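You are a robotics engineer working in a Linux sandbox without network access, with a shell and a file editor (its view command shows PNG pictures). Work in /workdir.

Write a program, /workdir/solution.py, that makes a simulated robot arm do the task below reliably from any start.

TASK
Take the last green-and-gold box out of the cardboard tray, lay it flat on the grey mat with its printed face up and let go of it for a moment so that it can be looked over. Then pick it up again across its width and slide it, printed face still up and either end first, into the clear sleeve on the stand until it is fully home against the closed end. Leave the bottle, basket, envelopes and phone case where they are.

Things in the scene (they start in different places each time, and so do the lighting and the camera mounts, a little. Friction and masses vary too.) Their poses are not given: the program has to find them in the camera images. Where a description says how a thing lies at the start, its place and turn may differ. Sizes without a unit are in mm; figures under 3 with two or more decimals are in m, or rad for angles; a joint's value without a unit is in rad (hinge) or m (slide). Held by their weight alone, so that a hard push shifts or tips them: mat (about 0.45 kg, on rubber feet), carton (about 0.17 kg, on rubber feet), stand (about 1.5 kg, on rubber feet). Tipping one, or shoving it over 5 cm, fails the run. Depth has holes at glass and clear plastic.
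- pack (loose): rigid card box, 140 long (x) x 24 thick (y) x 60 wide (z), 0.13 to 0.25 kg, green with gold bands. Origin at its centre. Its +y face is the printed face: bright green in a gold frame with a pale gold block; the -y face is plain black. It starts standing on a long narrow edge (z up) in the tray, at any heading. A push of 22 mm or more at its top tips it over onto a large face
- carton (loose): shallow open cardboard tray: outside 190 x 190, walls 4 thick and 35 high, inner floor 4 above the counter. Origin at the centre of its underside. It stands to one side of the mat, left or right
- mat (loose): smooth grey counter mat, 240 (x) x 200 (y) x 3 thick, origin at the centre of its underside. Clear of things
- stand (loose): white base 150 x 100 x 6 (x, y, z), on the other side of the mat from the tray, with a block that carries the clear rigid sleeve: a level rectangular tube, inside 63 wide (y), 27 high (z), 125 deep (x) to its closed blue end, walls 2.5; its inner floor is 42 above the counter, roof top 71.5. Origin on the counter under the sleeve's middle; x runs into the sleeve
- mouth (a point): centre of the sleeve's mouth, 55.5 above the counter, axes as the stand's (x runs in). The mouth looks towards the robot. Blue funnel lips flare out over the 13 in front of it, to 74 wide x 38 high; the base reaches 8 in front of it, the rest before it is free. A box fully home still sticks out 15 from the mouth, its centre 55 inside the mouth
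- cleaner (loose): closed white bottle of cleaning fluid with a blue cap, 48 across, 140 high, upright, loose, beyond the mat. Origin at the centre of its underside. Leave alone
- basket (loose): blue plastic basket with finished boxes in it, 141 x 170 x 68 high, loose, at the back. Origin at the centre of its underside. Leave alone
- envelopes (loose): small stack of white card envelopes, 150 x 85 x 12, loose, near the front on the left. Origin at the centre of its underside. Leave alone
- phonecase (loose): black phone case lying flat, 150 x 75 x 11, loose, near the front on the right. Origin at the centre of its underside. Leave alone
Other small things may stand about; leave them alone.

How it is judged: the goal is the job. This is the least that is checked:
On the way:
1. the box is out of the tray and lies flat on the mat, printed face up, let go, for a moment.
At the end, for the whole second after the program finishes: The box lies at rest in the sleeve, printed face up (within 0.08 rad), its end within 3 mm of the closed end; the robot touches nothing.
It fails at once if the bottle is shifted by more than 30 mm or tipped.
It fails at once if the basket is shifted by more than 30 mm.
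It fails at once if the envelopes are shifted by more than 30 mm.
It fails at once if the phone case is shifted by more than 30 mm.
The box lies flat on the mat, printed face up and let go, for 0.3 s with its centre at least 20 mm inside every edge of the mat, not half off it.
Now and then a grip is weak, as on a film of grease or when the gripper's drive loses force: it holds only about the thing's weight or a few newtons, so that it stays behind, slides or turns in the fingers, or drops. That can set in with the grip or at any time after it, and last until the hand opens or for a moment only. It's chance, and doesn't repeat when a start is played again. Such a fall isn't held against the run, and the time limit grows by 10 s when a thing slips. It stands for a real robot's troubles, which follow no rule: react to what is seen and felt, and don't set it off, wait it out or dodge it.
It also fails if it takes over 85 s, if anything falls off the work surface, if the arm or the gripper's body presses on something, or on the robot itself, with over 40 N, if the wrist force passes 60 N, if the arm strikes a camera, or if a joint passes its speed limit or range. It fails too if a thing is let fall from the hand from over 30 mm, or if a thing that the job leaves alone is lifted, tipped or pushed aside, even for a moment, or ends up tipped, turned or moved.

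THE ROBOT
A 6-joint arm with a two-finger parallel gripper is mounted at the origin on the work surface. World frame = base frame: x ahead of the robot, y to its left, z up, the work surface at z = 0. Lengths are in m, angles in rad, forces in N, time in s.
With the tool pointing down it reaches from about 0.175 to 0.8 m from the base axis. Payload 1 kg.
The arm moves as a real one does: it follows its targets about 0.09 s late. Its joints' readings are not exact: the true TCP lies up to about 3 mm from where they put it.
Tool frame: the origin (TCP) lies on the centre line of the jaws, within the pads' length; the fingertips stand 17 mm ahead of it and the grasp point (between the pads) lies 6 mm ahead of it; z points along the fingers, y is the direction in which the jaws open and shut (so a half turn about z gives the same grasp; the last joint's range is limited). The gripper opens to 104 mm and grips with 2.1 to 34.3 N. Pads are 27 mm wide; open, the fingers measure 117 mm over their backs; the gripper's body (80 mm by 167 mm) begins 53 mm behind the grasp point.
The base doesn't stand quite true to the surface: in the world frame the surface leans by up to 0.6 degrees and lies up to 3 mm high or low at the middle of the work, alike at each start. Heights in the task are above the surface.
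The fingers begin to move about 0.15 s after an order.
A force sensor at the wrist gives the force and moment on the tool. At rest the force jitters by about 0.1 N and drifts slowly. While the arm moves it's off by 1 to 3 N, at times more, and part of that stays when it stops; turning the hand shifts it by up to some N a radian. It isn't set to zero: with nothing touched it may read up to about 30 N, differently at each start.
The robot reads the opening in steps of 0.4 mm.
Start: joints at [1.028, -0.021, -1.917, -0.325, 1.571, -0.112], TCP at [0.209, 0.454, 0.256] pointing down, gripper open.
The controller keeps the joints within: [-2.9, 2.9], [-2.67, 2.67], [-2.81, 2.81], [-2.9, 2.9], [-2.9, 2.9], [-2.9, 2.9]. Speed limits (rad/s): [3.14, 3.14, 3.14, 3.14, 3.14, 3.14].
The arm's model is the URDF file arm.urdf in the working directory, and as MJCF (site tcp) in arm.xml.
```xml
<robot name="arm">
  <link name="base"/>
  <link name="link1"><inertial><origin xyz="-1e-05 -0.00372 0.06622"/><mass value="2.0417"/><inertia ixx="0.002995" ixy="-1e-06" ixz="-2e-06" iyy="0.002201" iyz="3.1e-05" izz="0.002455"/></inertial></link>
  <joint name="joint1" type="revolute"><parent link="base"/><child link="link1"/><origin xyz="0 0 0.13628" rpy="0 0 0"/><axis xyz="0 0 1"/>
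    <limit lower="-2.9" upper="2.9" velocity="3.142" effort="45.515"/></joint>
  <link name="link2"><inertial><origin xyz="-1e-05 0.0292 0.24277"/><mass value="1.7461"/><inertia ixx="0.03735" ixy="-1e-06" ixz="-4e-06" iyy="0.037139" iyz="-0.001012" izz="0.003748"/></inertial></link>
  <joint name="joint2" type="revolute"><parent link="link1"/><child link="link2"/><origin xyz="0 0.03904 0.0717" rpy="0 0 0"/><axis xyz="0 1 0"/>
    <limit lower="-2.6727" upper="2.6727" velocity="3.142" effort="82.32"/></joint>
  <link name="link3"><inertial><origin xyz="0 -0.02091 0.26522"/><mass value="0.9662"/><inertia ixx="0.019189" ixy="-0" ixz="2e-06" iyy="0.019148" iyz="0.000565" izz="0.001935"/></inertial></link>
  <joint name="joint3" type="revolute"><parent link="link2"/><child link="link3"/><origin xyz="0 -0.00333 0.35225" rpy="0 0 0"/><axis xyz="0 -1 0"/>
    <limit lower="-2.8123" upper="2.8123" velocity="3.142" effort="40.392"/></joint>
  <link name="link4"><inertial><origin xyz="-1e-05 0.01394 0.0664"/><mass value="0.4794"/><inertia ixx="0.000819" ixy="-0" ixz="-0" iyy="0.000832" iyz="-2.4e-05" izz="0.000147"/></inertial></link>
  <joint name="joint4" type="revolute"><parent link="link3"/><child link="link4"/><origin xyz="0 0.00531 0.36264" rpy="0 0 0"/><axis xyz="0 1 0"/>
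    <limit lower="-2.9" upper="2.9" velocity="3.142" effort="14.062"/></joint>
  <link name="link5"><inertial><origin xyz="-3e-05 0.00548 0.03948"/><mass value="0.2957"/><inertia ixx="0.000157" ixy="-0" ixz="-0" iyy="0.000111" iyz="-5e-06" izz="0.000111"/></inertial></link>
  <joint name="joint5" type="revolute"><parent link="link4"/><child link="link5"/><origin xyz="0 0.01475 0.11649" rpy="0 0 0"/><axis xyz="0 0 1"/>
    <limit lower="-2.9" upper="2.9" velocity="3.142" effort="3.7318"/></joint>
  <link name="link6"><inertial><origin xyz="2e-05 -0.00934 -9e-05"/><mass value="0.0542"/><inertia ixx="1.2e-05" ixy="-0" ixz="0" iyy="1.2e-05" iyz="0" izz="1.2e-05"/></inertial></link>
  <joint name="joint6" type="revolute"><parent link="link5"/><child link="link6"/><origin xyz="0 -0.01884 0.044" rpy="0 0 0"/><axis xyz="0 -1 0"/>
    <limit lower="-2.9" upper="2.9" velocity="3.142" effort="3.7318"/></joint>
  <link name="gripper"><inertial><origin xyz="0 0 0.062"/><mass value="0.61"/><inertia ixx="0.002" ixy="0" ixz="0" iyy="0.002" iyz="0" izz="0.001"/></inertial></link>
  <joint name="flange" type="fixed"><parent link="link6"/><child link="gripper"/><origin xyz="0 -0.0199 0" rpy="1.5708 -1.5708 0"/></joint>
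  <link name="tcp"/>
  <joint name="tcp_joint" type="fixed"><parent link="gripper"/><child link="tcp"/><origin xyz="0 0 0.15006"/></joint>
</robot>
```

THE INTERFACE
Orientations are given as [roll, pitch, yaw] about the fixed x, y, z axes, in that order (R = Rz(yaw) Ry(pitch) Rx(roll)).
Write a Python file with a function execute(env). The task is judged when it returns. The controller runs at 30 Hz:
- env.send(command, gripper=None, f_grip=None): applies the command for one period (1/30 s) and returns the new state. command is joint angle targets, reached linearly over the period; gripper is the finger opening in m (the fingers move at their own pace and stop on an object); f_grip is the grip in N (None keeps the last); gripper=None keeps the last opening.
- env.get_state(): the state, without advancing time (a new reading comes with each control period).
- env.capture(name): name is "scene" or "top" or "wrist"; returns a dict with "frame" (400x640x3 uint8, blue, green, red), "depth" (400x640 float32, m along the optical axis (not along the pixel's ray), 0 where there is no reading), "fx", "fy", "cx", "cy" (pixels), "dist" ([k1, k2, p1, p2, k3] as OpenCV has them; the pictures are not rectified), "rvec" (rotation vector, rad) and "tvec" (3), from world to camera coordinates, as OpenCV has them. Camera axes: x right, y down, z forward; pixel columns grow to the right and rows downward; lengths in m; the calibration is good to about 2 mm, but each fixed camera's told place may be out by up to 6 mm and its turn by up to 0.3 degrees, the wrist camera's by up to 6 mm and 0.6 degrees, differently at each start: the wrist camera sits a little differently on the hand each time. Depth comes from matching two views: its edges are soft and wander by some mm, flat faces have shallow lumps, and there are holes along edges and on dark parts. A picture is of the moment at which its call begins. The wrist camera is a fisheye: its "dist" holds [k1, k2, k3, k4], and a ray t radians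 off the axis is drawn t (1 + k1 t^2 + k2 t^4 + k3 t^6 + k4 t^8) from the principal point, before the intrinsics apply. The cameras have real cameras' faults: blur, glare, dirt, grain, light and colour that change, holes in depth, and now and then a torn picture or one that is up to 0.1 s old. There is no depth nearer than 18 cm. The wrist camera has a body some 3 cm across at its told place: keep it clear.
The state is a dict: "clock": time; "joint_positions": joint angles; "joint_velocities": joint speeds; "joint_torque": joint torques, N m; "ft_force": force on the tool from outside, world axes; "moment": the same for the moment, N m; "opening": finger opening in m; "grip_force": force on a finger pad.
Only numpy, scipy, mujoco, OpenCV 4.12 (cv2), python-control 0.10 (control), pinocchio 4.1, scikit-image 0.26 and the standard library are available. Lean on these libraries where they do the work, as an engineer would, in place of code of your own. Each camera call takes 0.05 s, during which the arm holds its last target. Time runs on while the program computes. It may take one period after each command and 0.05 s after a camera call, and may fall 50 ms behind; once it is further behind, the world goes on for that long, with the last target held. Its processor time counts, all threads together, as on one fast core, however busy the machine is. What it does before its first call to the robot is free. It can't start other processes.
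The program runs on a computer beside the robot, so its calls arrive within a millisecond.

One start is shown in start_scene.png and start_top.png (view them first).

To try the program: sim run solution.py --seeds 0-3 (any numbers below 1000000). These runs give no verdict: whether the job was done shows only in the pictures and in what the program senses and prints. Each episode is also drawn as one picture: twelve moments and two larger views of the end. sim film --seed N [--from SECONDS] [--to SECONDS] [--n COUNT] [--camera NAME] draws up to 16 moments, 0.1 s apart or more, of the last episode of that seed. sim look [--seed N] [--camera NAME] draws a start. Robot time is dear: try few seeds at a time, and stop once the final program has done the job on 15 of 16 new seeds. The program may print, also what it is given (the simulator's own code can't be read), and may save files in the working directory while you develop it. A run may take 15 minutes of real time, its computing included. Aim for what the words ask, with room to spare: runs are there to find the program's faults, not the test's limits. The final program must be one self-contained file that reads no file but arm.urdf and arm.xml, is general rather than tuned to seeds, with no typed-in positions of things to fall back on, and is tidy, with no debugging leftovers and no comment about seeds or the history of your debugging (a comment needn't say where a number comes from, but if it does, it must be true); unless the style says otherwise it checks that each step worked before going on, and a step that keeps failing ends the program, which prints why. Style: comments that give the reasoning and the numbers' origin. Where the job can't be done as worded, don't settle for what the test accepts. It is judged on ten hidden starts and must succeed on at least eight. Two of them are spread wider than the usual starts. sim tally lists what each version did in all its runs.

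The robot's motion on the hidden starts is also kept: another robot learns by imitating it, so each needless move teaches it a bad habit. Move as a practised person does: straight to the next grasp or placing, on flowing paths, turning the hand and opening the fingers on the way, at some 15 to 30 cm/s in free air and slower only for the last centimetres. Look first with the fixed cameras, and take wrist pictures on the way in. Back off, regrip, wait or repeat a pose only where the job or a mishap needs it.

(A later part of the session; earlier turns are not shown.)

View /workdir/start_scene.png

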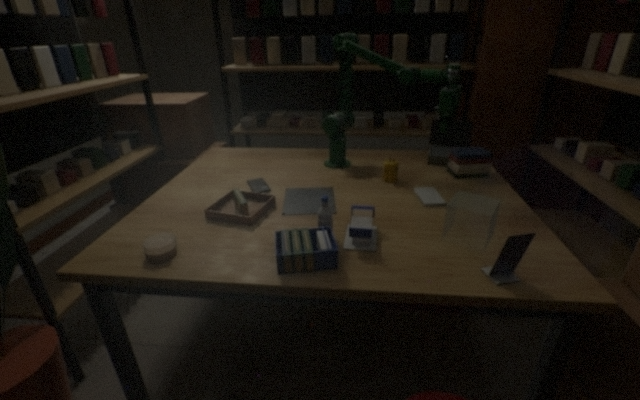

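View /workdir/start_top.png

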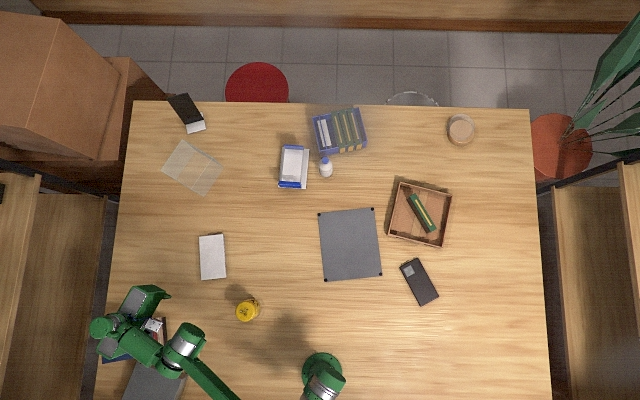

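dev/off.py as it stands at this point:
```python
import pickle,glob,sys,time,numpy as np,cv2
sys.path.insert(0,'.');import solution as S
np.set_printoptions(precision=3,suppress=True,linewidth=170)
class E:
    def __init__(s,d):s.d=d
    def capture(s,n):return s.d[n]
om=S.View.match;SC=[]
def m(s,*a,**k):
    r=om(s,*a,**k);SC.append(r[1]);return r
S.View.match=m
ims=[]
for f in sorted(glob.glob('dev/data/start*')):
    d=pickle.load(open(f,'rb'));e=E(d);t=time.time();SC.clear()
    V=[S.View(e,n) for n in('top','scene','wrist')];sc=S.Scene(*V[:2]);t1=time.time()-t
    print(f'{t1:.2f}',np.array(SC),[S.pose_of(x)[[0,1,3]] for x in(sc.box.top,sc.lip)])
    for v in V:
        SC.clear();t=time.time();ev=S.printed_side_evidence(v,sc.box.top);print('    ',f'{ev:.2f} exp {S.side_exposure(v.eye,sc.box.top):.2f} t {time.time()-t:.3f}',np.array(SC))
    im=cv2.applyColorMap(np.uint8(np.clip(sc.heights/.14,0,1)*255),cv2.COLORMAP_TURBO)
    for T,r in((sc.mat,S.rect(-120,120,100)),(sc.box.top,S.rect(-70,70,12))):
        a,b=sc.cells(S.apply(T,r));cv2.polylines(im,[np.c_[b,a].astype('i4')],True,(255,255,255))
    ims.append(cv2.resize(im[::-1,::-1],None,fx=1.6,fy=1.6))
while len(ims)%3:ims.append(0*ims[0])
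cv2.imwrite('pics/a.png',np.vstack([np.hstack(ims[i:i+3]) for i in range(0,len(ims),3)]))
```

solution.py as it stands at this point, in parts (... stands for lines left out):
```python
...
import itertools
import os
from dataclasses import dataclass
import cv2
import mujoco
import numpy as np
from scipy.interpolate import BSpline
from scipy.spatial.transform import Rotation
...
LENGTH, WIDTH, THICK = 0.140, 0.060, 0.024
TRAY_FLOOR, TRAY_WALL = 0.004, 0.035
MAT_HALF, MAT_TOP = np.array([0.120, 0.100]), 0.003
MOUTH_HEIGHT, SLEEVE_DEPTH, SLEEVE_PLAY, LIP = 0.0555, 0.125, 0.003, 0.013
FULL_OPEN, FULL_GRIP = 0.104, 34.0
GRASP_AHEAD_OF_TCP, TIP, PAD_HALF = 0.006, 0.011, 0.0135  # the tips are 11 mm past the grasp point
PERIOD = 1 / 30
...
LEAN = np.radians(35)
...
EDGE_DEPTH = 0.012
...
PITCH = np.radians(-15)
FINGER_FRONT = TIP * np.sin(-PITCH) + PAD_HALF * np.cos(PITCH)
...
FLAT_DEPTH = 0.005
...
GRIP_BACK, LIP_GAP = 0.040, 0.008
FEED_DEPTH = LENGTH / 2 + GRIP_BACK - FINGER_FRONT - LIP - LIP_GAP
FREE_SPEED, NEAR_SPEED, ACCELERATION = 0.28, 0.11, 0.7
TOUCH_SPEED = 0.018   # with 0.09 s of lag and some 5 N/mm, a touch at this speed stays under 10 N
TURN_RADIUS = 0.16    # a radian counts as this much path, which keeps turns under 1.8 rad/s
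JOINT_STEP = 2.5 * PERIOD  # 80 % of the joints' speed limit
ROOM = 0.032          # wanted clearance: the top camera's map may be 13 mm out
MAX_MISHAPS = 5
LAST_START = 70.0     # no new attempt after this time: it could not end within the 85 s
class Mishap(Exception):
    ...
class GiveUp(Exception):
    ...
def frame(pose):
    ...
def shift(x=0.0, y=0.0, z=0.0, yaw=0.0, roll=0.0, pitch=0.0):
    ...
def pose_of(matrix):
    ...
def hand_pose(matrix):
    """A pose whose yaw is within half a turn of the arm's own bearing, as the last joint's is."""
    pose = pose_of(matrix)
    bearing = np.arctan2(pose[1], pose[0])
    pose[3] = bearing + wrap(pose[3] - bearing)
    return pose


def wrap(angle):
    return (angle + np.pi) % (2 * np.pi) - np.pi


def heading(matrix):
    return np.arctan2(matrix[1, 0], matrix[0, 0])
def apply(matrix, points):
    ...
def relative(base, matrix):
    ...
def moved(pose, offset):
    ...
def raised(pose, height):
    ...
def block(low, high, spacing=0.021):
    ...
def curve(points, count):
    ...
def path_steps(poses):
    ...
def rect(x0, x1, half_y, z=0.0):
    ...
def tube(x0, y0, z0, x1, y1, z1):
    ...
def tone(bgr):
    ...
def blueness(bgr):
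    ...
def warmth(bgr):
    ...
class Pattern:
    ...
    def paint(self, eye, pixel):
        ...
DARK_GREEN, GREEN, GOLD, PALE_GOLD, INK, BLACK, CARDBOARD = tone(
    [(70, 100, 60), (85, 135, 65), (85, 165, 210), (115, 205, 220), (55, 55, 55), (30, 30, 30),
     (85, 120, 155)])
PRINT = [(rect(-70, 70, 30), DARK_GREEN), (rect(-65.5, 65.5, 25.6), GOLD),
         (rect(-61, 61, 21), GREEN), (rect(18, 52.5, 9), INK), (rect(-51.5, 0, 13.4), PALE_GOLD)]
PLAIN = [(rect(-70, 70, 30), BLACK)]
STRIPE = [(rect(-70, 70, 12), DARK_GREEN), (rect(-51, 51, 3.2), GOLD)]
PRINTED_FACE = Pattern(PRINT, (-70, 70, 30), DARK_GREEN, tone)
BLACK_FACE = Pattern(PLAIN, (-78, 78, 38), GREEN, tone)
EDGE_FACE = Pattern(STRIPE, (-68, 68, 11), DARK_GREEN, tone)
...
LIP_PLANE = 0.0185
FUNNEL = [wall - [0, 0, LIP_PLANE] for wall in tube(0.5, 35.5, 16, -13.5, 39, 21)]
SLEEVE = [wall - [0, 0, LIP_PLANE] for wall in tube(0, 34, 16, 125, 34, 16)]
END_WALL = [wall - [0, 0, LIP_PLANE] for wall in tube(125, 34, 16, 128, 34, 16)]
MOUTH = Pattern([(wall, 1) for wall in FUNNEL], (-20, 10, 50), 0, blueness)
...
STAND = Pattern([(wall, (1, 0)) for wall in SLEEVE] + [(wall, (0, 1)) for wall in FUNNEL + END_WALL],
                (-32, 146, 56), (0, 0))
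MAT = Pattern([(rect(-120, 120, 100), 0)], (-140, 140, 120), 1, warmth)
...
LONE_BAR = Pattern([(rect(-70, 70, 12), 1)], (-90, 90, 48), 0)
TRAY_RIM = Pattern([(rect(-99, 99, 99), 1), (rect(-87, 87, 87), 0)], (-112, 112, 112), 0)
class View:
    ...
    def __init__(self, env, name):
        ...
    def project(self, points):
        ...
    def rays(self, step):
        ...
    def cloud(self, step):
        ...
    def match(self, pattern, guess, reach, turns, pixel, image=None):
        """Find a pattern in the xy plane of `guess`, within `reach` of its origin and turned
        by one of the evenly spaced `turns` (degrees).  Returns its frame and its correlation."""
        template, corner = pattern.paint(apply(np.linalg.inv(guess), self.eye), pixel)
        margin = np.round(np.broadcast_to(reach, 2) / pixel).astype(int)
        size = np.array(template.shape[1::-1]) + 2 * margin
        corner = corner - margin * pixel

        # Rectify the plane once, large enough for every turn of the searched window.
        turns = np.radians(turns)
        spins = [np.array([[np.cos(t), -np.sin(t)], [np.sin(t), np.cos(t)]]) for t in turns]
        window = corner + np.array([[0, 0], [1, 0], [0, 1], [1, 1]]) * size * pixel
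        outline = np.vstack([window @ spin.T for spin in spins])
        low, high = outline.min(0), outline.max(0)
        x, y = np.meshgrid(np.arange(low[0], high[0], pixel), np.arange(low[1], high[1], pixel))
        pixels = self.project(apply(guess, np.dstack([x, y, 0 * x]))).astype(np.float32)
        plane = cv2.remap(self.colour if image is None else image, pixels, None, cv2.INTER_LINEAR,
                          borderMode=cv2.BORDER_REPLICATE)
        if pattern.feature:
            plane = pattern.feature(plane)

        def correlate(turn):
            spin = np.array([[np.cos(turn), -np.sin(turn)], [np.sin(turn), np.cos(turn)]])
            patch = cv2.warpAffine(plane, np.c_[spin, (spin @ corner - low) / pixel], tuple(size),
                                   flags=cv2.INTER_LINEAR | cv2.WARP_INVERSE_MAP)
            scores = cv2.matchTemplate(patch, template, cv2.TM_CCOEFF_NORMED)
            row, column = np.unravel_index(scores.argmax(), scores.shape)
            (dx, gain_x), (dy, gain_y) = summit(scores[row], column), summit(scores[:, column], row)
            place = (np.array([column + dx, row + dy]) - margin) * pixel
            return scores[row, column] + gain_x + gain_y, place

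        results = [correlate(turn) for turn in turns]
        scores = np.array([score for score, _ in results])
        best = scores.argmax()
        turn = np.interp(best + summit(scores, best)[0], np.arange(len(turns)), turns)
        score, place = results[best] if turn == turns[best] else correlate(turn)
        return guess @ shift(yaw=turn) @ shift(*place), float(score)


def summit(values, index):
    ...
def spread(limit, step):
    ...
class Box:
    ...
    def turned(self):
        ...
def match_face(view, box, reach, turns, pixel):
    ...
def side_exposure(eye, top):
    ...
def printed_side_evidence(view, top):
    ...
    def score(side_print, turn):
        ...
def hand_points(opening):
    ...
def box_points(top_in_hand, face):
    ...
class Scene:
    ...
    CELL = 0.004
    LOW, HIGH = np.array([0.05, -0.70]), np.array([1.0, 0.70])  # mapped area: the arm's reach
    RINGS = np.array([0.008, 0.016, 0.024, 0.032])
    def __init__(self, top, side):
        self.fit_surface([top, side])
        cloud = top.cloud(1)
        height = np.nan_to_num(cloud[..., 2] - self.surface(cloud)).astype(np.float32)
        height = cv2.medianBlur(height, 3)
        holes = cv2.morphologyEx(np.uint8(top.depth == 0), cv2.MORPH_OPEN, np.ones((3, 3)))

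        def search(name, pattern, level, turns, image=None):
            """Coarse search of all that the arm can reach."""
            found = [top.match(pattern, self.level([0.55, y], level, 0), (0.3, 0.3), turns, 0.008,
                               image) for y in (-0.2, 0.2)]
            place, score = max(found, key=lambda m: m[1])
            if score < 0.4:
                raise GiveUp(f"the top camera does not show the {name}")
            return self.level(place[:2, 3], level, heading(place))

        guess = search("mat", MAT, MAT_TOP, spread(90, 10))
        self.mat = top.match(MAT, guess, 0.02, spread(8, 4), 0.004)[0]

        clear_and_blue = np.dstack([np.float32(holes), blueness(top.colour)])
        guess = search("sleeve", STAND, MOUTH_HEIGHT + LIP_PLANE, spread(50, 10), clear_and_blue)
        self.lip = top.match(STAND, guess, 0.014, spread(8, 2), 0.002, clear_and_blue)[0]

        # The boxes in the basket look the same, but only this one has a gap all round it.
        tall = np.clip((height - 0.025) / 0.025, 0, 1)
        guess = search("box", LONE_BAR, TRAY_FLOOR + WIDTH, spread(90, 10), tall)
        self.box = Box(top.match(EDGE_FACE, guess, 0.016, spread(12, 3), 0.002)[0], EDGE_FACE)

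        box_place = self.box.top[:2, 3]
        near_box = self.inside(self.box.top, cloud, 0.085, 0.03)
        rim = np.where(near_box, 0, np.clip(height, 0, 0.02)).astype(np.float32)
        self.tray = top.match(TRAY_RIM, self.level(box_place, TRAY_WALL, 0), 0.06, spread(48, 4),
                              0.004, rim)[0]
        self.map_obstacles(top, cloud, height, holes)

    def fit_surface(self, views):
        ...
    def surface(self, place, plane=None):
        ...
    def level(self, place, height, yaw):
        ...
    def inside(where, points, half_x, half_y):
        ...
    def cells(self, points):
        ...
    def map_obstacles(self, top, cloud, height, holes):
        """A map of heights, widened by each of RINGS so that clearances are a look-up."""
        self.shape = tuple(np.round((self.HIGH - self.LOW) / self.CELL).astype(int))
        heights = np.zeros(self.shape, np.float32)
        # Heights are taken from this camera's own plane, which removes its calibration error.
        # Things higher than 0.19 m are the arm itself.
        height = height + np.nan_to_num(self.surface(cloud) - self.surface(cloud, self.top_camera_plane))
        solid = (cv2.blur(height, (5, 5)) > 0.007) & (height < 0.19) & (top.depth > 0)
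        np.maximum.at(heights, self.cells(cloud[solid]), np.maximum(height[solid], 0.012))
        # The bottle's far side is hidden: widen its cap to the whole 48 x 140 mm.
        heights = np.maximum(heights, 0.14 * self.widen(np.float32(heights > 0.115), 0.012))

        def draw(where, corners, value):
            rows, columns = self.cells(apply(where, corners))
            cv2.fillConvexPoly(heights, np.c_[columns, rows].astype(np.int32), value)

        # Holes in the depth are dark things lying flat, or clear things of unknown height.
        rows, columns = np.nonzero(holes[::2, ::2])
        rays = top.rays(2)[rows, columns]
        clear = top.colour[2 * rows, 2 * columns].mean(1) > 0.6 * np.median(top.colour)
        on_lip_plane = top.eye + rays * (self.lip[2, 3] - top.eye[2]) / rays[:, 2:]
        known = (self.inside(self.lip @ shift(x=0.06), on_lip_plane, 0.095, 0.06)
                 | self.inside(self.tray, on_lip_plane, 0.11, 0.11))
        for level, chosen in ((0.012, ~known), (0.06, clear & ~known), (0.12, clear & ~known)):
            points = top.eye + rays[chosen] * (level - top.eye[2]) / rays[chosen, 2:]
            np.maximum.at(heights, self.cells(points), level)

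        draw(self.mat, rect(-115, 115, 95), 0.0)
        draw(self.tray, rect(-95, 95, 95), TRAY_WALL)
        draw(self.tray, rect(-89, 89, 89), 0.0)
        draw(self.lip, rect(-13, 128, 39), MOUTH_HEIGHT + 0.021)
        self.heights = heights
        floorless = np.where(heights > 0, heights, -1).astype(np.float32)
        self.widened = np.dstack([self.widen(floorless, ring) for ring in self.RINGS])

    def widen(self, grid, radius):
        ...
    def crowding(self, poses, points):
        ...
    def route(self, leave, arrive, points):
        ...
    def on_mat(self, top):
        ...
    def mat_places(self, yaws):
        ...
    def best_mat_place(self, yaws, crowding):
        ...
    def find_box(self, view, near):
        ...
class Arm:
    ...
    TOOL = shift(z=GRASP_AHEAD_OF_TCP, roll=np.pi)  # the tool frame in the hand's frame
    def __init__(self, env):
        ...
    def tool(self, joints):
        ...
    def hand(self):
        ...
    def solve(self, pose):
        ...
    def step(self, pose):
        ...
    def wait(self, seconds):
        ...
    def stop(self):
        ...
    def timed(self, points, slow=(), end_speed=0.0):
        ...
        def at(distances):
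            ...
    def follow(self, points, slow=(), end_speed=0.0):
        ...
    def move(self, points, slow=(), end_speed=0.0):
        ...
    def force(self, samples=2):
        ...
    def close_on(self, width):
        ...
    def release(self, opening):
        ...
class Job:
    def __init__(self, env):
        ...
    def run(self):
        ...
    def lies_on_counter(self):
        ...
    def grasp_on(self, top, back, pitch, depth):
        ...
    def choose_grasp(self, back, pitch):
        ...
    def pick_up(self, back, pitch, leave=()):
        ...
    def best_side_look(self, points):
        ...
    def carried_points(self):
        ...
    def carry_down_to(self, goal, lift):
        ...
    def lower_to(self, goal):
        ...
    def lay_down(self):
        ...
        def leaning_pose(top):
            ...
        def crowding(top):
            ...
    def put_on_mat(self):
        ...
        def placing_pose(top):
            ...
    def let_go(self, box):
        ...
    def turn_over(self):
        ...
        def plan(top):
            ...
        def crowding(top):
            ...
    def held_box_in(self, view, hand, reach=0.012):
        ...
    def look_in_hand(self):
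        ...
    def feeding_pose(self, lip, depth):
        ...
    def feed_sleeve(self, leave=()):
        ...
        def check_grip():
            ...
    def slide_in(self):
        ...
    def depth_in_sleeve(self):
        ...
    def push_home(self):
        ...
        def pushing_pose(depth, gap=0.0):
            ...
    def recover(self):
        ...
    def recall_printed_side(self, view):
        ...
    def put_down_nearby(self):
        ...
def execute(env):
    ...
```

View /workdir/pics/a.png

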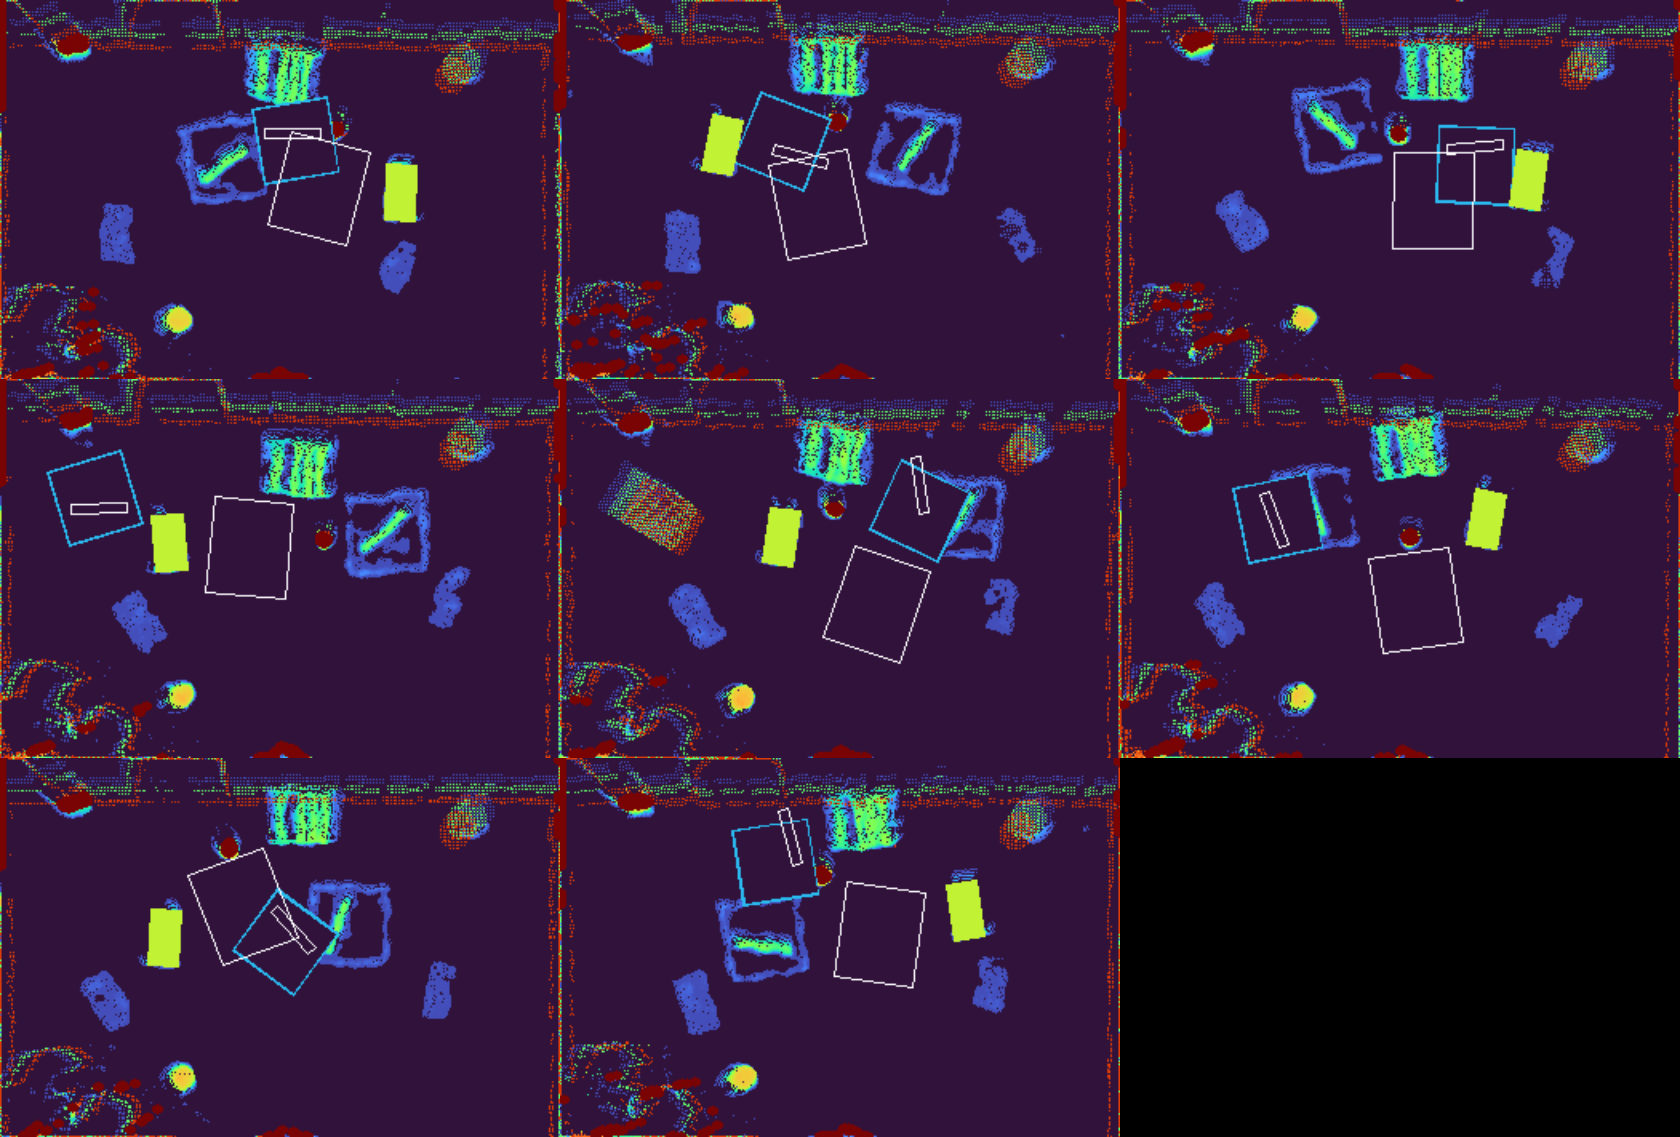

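```bash
cd /workdir; python - <<'E'
s=open('solution.py').read()
def r(a,b):
    global s
    assert s.count(a)==1,a
    s=s.replace(a,b)
r("""            scores = cv2.matchTemplate(patch""","""            patch[::2, ::2] += 0.05  # a faint grain: on a blank area the correlation is 0 / 0
            scores = cv2.matchTemplate(patch""")
r("""(0.3, 0.3), turns, 0.008,
                               image)""","""0.34, turns, 0.008,
                               image)""")
r("np.clip(height, 0, 0.02))","np.clip(height / 0.02, 0, 1))")
r("""        turns = np.radians(turns)
        spins = [np.array([[np.cos(t), -np.sin(t)], [np.sin(t), np.cos(t)]]) for t in turns]
""","""        turns = np.radians(turns)
""")
r("window @ spin.T for spin in spins]","window @ spin(turn).T for turn in turns]")
r("""            spin = np.array([[np.cos(turn), -np.sin(turn)], [np.sin(turn), np.cos(turn)]])
            patch = cv2.warpAffine(plane, np.c_[spin, (spin @ corner - low) / pixel], tuple(size),
""","""            to_plane = np.c_[spin(turn), (spin(turn) @ corner - low) / pixel]
            patch = cv2.warpAffine(plane, to_plane, tuple(size),
""")
r("""def wrap(angle):""","""def spin(angle):
    return np.array([[np.cos(angle), -np.sin(angle)], [np.sin(angle), np.cos(angle)]])


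def wrap(angle):""")
r("""        # Holes in the depth are dark things lying flat, or clear things of unknown height.
        rows, columns = np.nonzero(holes[::2, ::2])
        rays = top.rays(2)[rows, columns]
        clear = top.colour[2 * rows, 2 * columns].mean(1) > 0.6 * np.median(top.colour)
""","""        # Dark, colourless things give little depth and are taken to lie flat.  Other holes in the
        # depth are clear things of unknown height.
        colour = cv2.blur(top.colour, (3, 3))[::2, ::2]
        dark = (colour.mean(2) < 0.5 * np.median(colour)) & (warmth(colour) < 0.25)
        unmeasured = dark | (holes[::2, ::2] > 0)
        rays, clear = top.rays(2)[unmeasured], ~dark[unmeasured]
""")
r("(cv2.blur(height, (5, 5)) > 0.007)","(cv2.blur(height, (5, 5)) > 0.0065)")
open('solution.py','w').write(s)
E
OMP_NUM_THREADS=1 python dev/off.py
```

View /workdir/pics/a.png

```text
0.16 [0.954 0.95  0.937 0.936 0.519 0.93  0.959 0.952 0.617 0.598] [array([ 0.586,  0.141, -0.942]), array([ 0.459, -0.301, -0.033])]
     0.22 exp -0.26 t 0.007 [0.397 0.402 0.706]
     -0.05 exp 0.70 t 0.007 [0.417 0.132 0.514]
     0.00 exp -0.07 t 0.006 [0.752 0.755 0.767]
0.16 [0.963 0.961 0.944 0.642 0.878 0.908 0.946 0.939 0.521 0.603] [array([ 0.626, -0.187, -0.645]), array([ 0.579,  0.305, -0.183])]
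     0.00 exp -0.03 t 0.006 [0.634 0.633 0.656]
     0.07 exp 0.71 t 0.007 [0.448 0.197 0.229]
     0.11 exp 0.39 t 0.006 [0.525 0.341 0.333]
0.15 [0.951 0.949 0.925 0.939 0.554 0.931 0.892 0.972 0.448 0.588] [array([0.684, 0.168, 0.81 ]), array([ 0.49 , -0.314, -0.135])]
     -0.01 exp 0.09 t 0.006 [0.443 0.44  0.488]
     0.00 exp -0.66 t 0.007 [0.042 0.047 0.196]
     0.06 exp 0.85 t 0.007 [0.479 0.18  0.344]
0.16 [0.94  0.942 0.922 0.676 0.88  0.877 0.952 0.773 0.626 0.611] [array([ 0.617, -0.259, -0.84 ]), array([0.531, 0.271, 0.088])]
     0.00 exp -0.05 t 0.006 [0.687 0.692 0.701]
     -0.51 exp 0.81 t 0.007 [0.132 0.148 0.661]
     -0.00 exp 0.27 t 0.006 [0.052 0.076 0.111]
0.16 [0.962 0.956 0.939 0.821 0.906 0.931 0.936 0.79  0.591 0.639] [array([ 0.647, -0.291, -0.55 ]), array([ 0.546,  0.153, -0.142])]
     -0.00 exp 0.03 t 0.007 [0.599 0.597 0.616]
     -0.03 exp 0.71 t 0.007 [0.325 0.148 0.44 ]
     0.00 exp 0.50 t 0.007 [-0.071  0.067  0.019]
0.15 [0.966 0.964 0.949 0.943 0.722 0.923 0.81  0.954 0.658 0.659] [array([0.676, 0.218, 0.378]), array([ 0.591, -0.205, -0.182])]
     0.00 exp -0.07 t 0.006 [0.698 0.706 0.729]
     0.01 exp -0.41 t 0.006 [0.226 0.288 0.383]
     -0.43 exp 0.70 t 0.007 [0.202 0.193 0.641]
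0.15 [0.946 0.947 0.927 0.626 0.92  0.916 0.943 0.955 0.566 0.632] [array([ 0.573, -0.144, -0.351]), array([ 0.489,  0.291, -0.063])]
     -0.00 exp 0.02 t 0.007 [0.622 0.623 0.63 ]
     -0.39 exp 0.48 t 0.007 [0.24  0.234 0.642]
     -0.00 exp 0.63 t 0.007 [0.08  0.131 0.254]
0.16 [0.959 0.958 0.938 0.891 0.51  0.919 0.703 0.959 0.577 0.71 ] [array([0.53 , 0.188, 1.47 ]), array([ 0.56 , -0.321,  0.139])]
     -0.04 exp 0.16 t 0.007 [0.47  0.446 0.579]
     0.28 exp -0.90 t 0.007 [0.099 0.098 0.541]
     -0.06 exp 0.56 t 0.007 [0.55  0.36  0.621]
```

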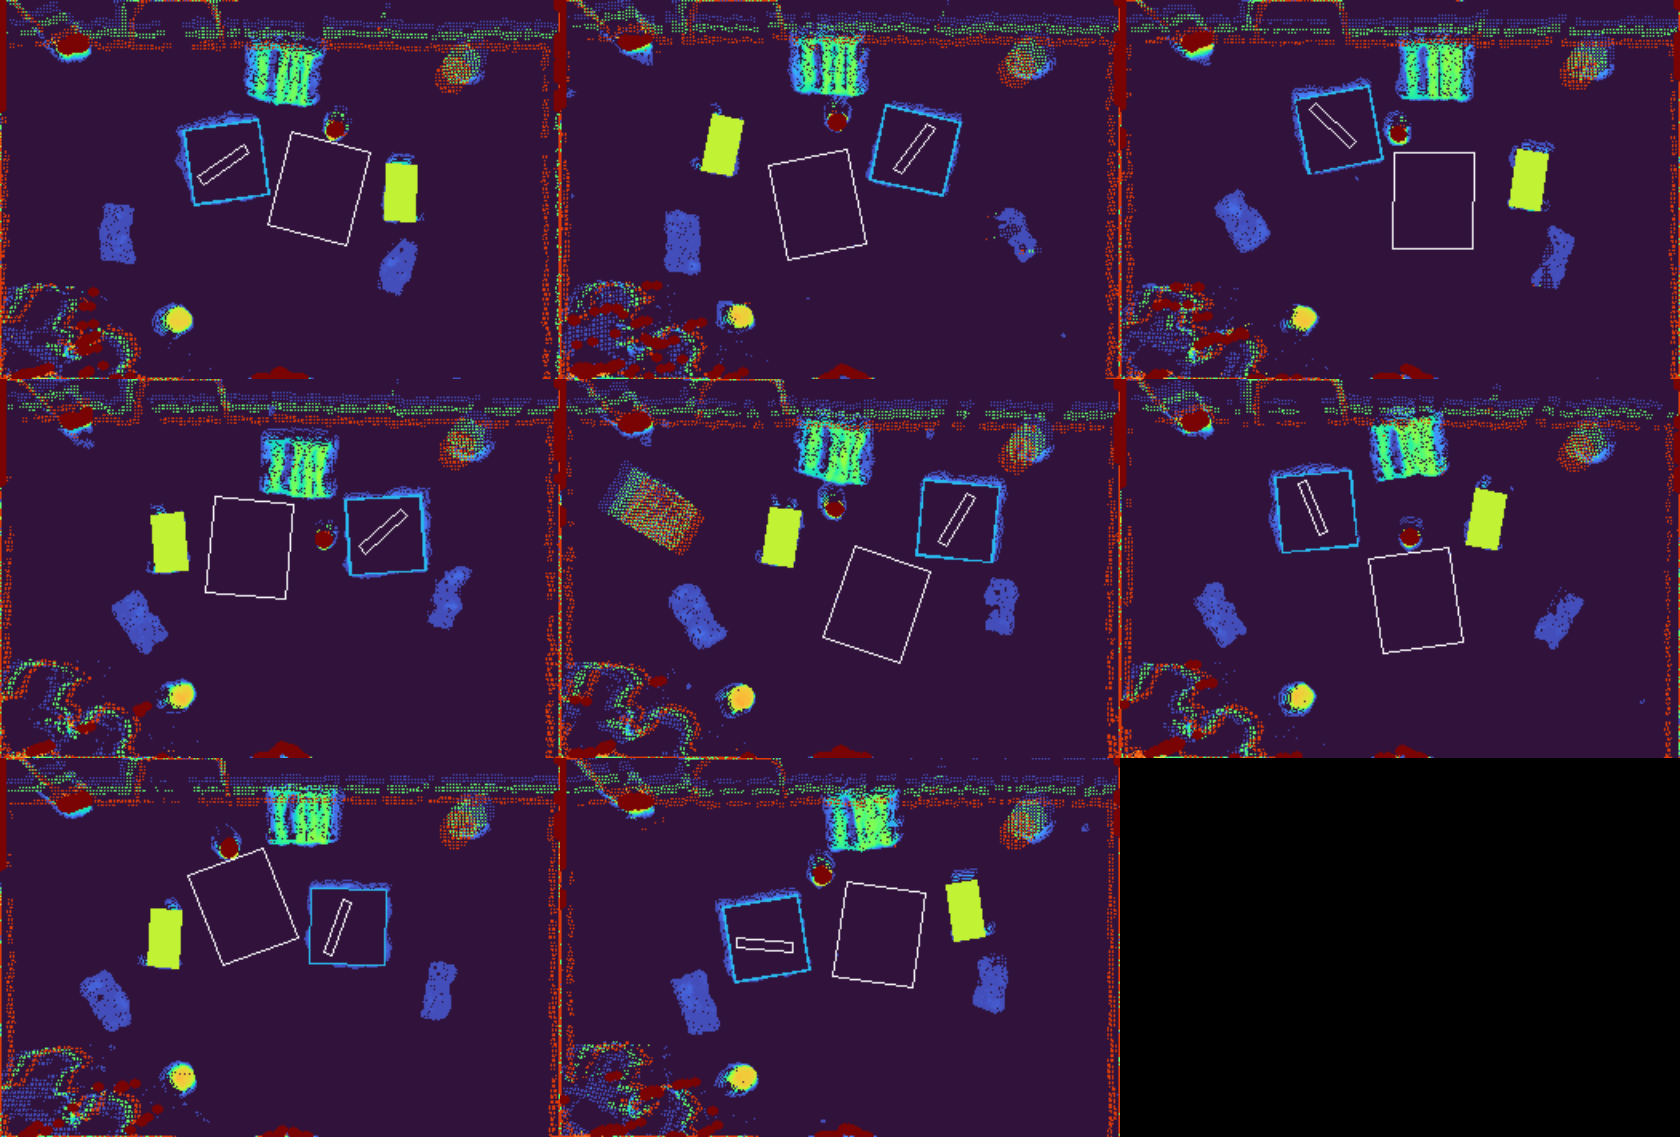

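```bash
cd /workdir; cat > dev/off2.py <<'E'
import pickle,glob,sys,time,numpy as np,cv2
sys.path.insert(0,'.');import solution as S
class E:
    def __init__(s,d):s.d=d
    def capture(s,n):return s.d[n]
rows=[]
for f in sorted(glob.glob('dev/data/start*')):
    d=pickle.load(open(f,'rb'));e=E(d)
    V=[S.View(e,n) for n in('top','scene','wrist')];sc=S.Scene(*V[:2]);row=[]
    c=cv2.blur(V[0].colour,(3,3));w=S.warmth(c);u,v=V[0].project(sc.mat[:3,3]).astype(int);print('wood',np.median(w[150:300,130:520]),'all',np.median(w),'mat',w[v,u],np.median(c),np.median(c[150:300,130:520]))
    for v in V:
        top=sc.box.top;side=np.sign(S.side_exposure(v.eye,top))
        F=top@S.shift(z=-.03)@S.shift(y=side*.012,roll=-side*np.pi/2)
        x,y=np.meshgrid(np.arange(-.1,.1,.0005),side*np.arange(-.065,.05,.0005))
        im=cv2.remap(v.colour,v.project(S.apply(F,np.dstack([x,y,0*x]))).astype('f4'),None,1)
        im=cv2.convertScaleAbs(im,alpha=90/im.mean());cv2.rectangle(im,(60,70),(340,190),(255,255,255));row.append(im)
    rows.append(np.hstack(row))
cv2.imwrite('pics/a.png',np.vstack(rows))
E
python dev/off2.py
```

View /workdir/pics/a.png

```text
wood 0.49956226 all 0.47849035 mat -0.034486294 102.0 134.0
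wood 0.65058756 all 0.6325226 mat 0.119188786 76.0 99.0
wood 0.5219989 all 0.5142679 mat 0.0 85.0 115.0
wood 0.47822428 all 0.4626236 mat 0.0 91.0 115.0
wood 0.6181841 all 0.61310434 mat 0.07550764 82.0 105.0
wood 0.33755398 all 0.31153345 mat -0.12817478 109.0 153.0
wood 0.6126752 all 0.60337687 mat 0.08426046 81.0 109.0
wood 0.66845465 all 0.66205645 mat 0.09531021 84.0 106.0
```

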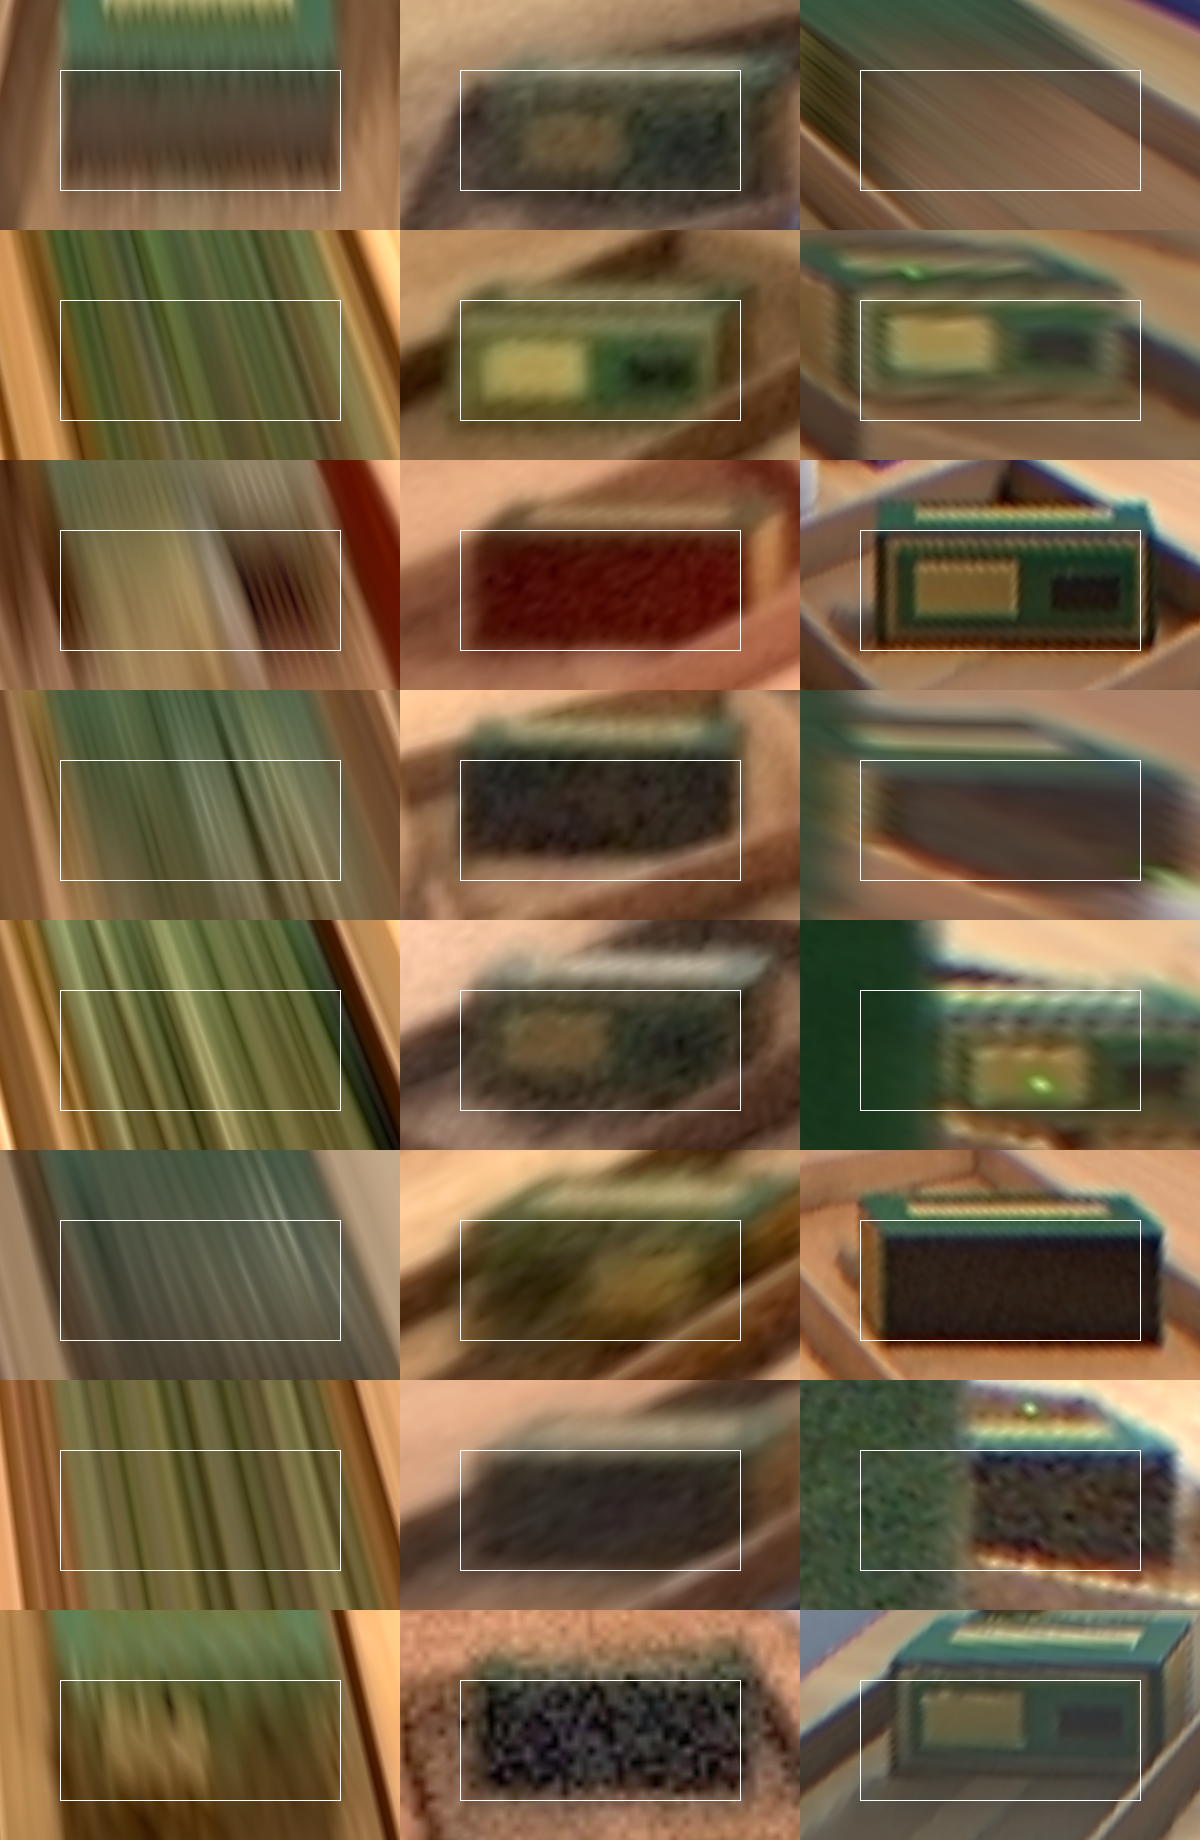

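```bash
cd /workdir; cat > dev/off3.py <<'E'
import pickle,glob,sys,time,numpy as np,cv2
sys.path.insert(0,'.');import solution as S
class E:
    def __init__(s,d):s.d=d
    def capture(s,n):return s.d[n]
def ev(v,top):
    e=S.side_exposure(v.eye,top);side=np.sign(e)
    F=top@S.shift(z=-.03)@S.shift(y=side*.012,roll=-side*np.pi/2)
    P=S.Pattern(S.PRINT,(-59,59,19.5),S.GREEN,S.tone)
    n=[v.match(P,F@S.shift(yaw=t),(.024,.018),[0],.003)[1] for t in (0,np.pi)]
    x,y=np.meshgrid(S.spread(.081,.003),S.spread(.036,.003))
    im=cv2.remap(v.colour,v.project(S.apply(F,np.dstack([x,y,0*x]))).astype('f4'),None,1)
    g=np.log(cv2.blur(im.astype('f4').mean(2),(3,3))+10)
    w=np.lib.stride_tricks.sliding_window_view(g,(11,37));sd=w.std((2,3));m=w.mean((2,3));i=np.unravel_index((sd+.2*m).argmin(),sd.shape)
    return f'e {e:5.2f} ncc {n[0]:5.2f} {n[1]:5.2f} sd {sd[i]:.3f} dark {m[i]-np.percentile(g,90):.2f} |'
for f in sorted(glob.glob('dev/data/start*')):
    d=pickle.load(open(f,'rb'));e=E(d)
    V=[S.View(e,n) for n in('top','scene','wrist')];sc=S.Scene(*V[:2])
    print(*[ev(v,sc.box.top) for v in V])
for f in sorted(glob.glob('dev/data/g_*')):
    C=pickle.load(open(f,'rb'))['c'];V=[S.View(E({n:c}),n) for t,n,c,s in C[:8]];sc=S.Scene(*V[:2]);print(f)
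    for v in V:print(ev(v,sc.box.top))
E
python dev/off3.py
```

```text
e -0.26 ncc  0.20  0.24 sd 0.026 dark -0.40 | e  0.70 ncc  0.56  0.13 sd 0.129 dark -0.59 | e -0.07 ncc  0.18  0.31 sd 0.058 dark -0.21 |
e -0.03 ncc  0.15  0.07 sd 0.045 dark -0.30 | e  0.71 ncc  0.42 -0.00 sd 0.111 dark -0.18 | e  0.39 ncc  0.55  0.09 sd 0.091 dark -0.31 |
e  0.09 ncc  0.13  0.16 sd 0.239 dark -0.27 | e -0.66 ncc  0.28  0.35 sd 0.060 dark -0.97 | e  0.85 ncc  0.78  0.10 sd 0.259 dark -0.65 |
e -0.05 ncc  0.13  0.12 sd 0.109 dark -0.25 | e  0.81 ncc  0.09  0.13 sd 0.059 dark -0.89 | e  0.27 ncc  0.36  0.14 sd 0.067 dark -0.56 |
e  0.03 ncc  0.12  0.05 sd 0.154 dark -0.28 | e  0.71 ncc  0.54 -0.04 sd 0.141 dark -0.45 | e  0.50 ncc  0.30  0.42 sd 0.199 dark -0.46 |
e -0.07 ncc  0.04  0.15 sd 0.093 dark -0.25 | e -0.41 ncc -0.01  0.30 sd 0.191 dark -0.42 | e  0.70 ncc  0.34  0.30 sd 0.029 dark -0.93 |
e  0.02 ncc  0.05  0.01 sd 0.111 dark -0.18 | e  0.48 ncc  0.16  0.08 sd 0.047 dark -0.83 | e  0.63 ncc  0.28  0.35 sd 0.137 dark -0.59 |
e  0.16 ncc  0.23 -0.00 sd 0.114 dark -0.24 | e -0.90 ncc  0.07  0.04 sd 0.087 dark -0.56 | e  0.56 ncc  0.72  0.17 sd 0.077 dark -0.27 |
dev/data/g_5845.pkl
e -0.26 ncc  0.20  0.24 sd 0.026 dark -0.40 |
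e  0.70 ncc  0.55  0.13 sd 0.115 dark -0.52 |
e -0.07 ncc  0.18  0.31 sd 0.058 dark -0.21 |
e -0.02 ncc  0.26  0.20 sd 0.073 dark -0.23 |
e -0.00 ncc  0.27  0.19 sd 0.053 dark -0.37 |
e -0.02 ncc  0.18  0.14 sd 0.053 dark -0.28 |
e -0.05 ncc  0.15  0.21 sd 0.019 dark -0.05 |
e -0.06 ncc  0.15  0.20 sd 0.025 dark -0.04 |
dev/data/g_6259.pkl
e -0.03 ncc  0.14  0.07 sd 0.045 dark -0.30 |
e  0.71 ncc  0.43 -0.01 sd 0.111 dark -0.17 |
e  0.39 ncc  0.55  0.09 sd 0.090 dark -0.31 |
e  0.41 ncc  0.51  0.12 sd 0.067 dark -0.25 |
e  0.39 ncc  0.54  0.18 sd 0.061 dark -0.24 |
e  0.29 ncc  0.26  0.17 sd 0.036 dark -0.10 |
e  0.08 ncc  0.16  0.00 sd 0.021 dark -0.04 |
e -0.07 ncc  0.27  0.05 sd 0.018 dark -0.11 |
```

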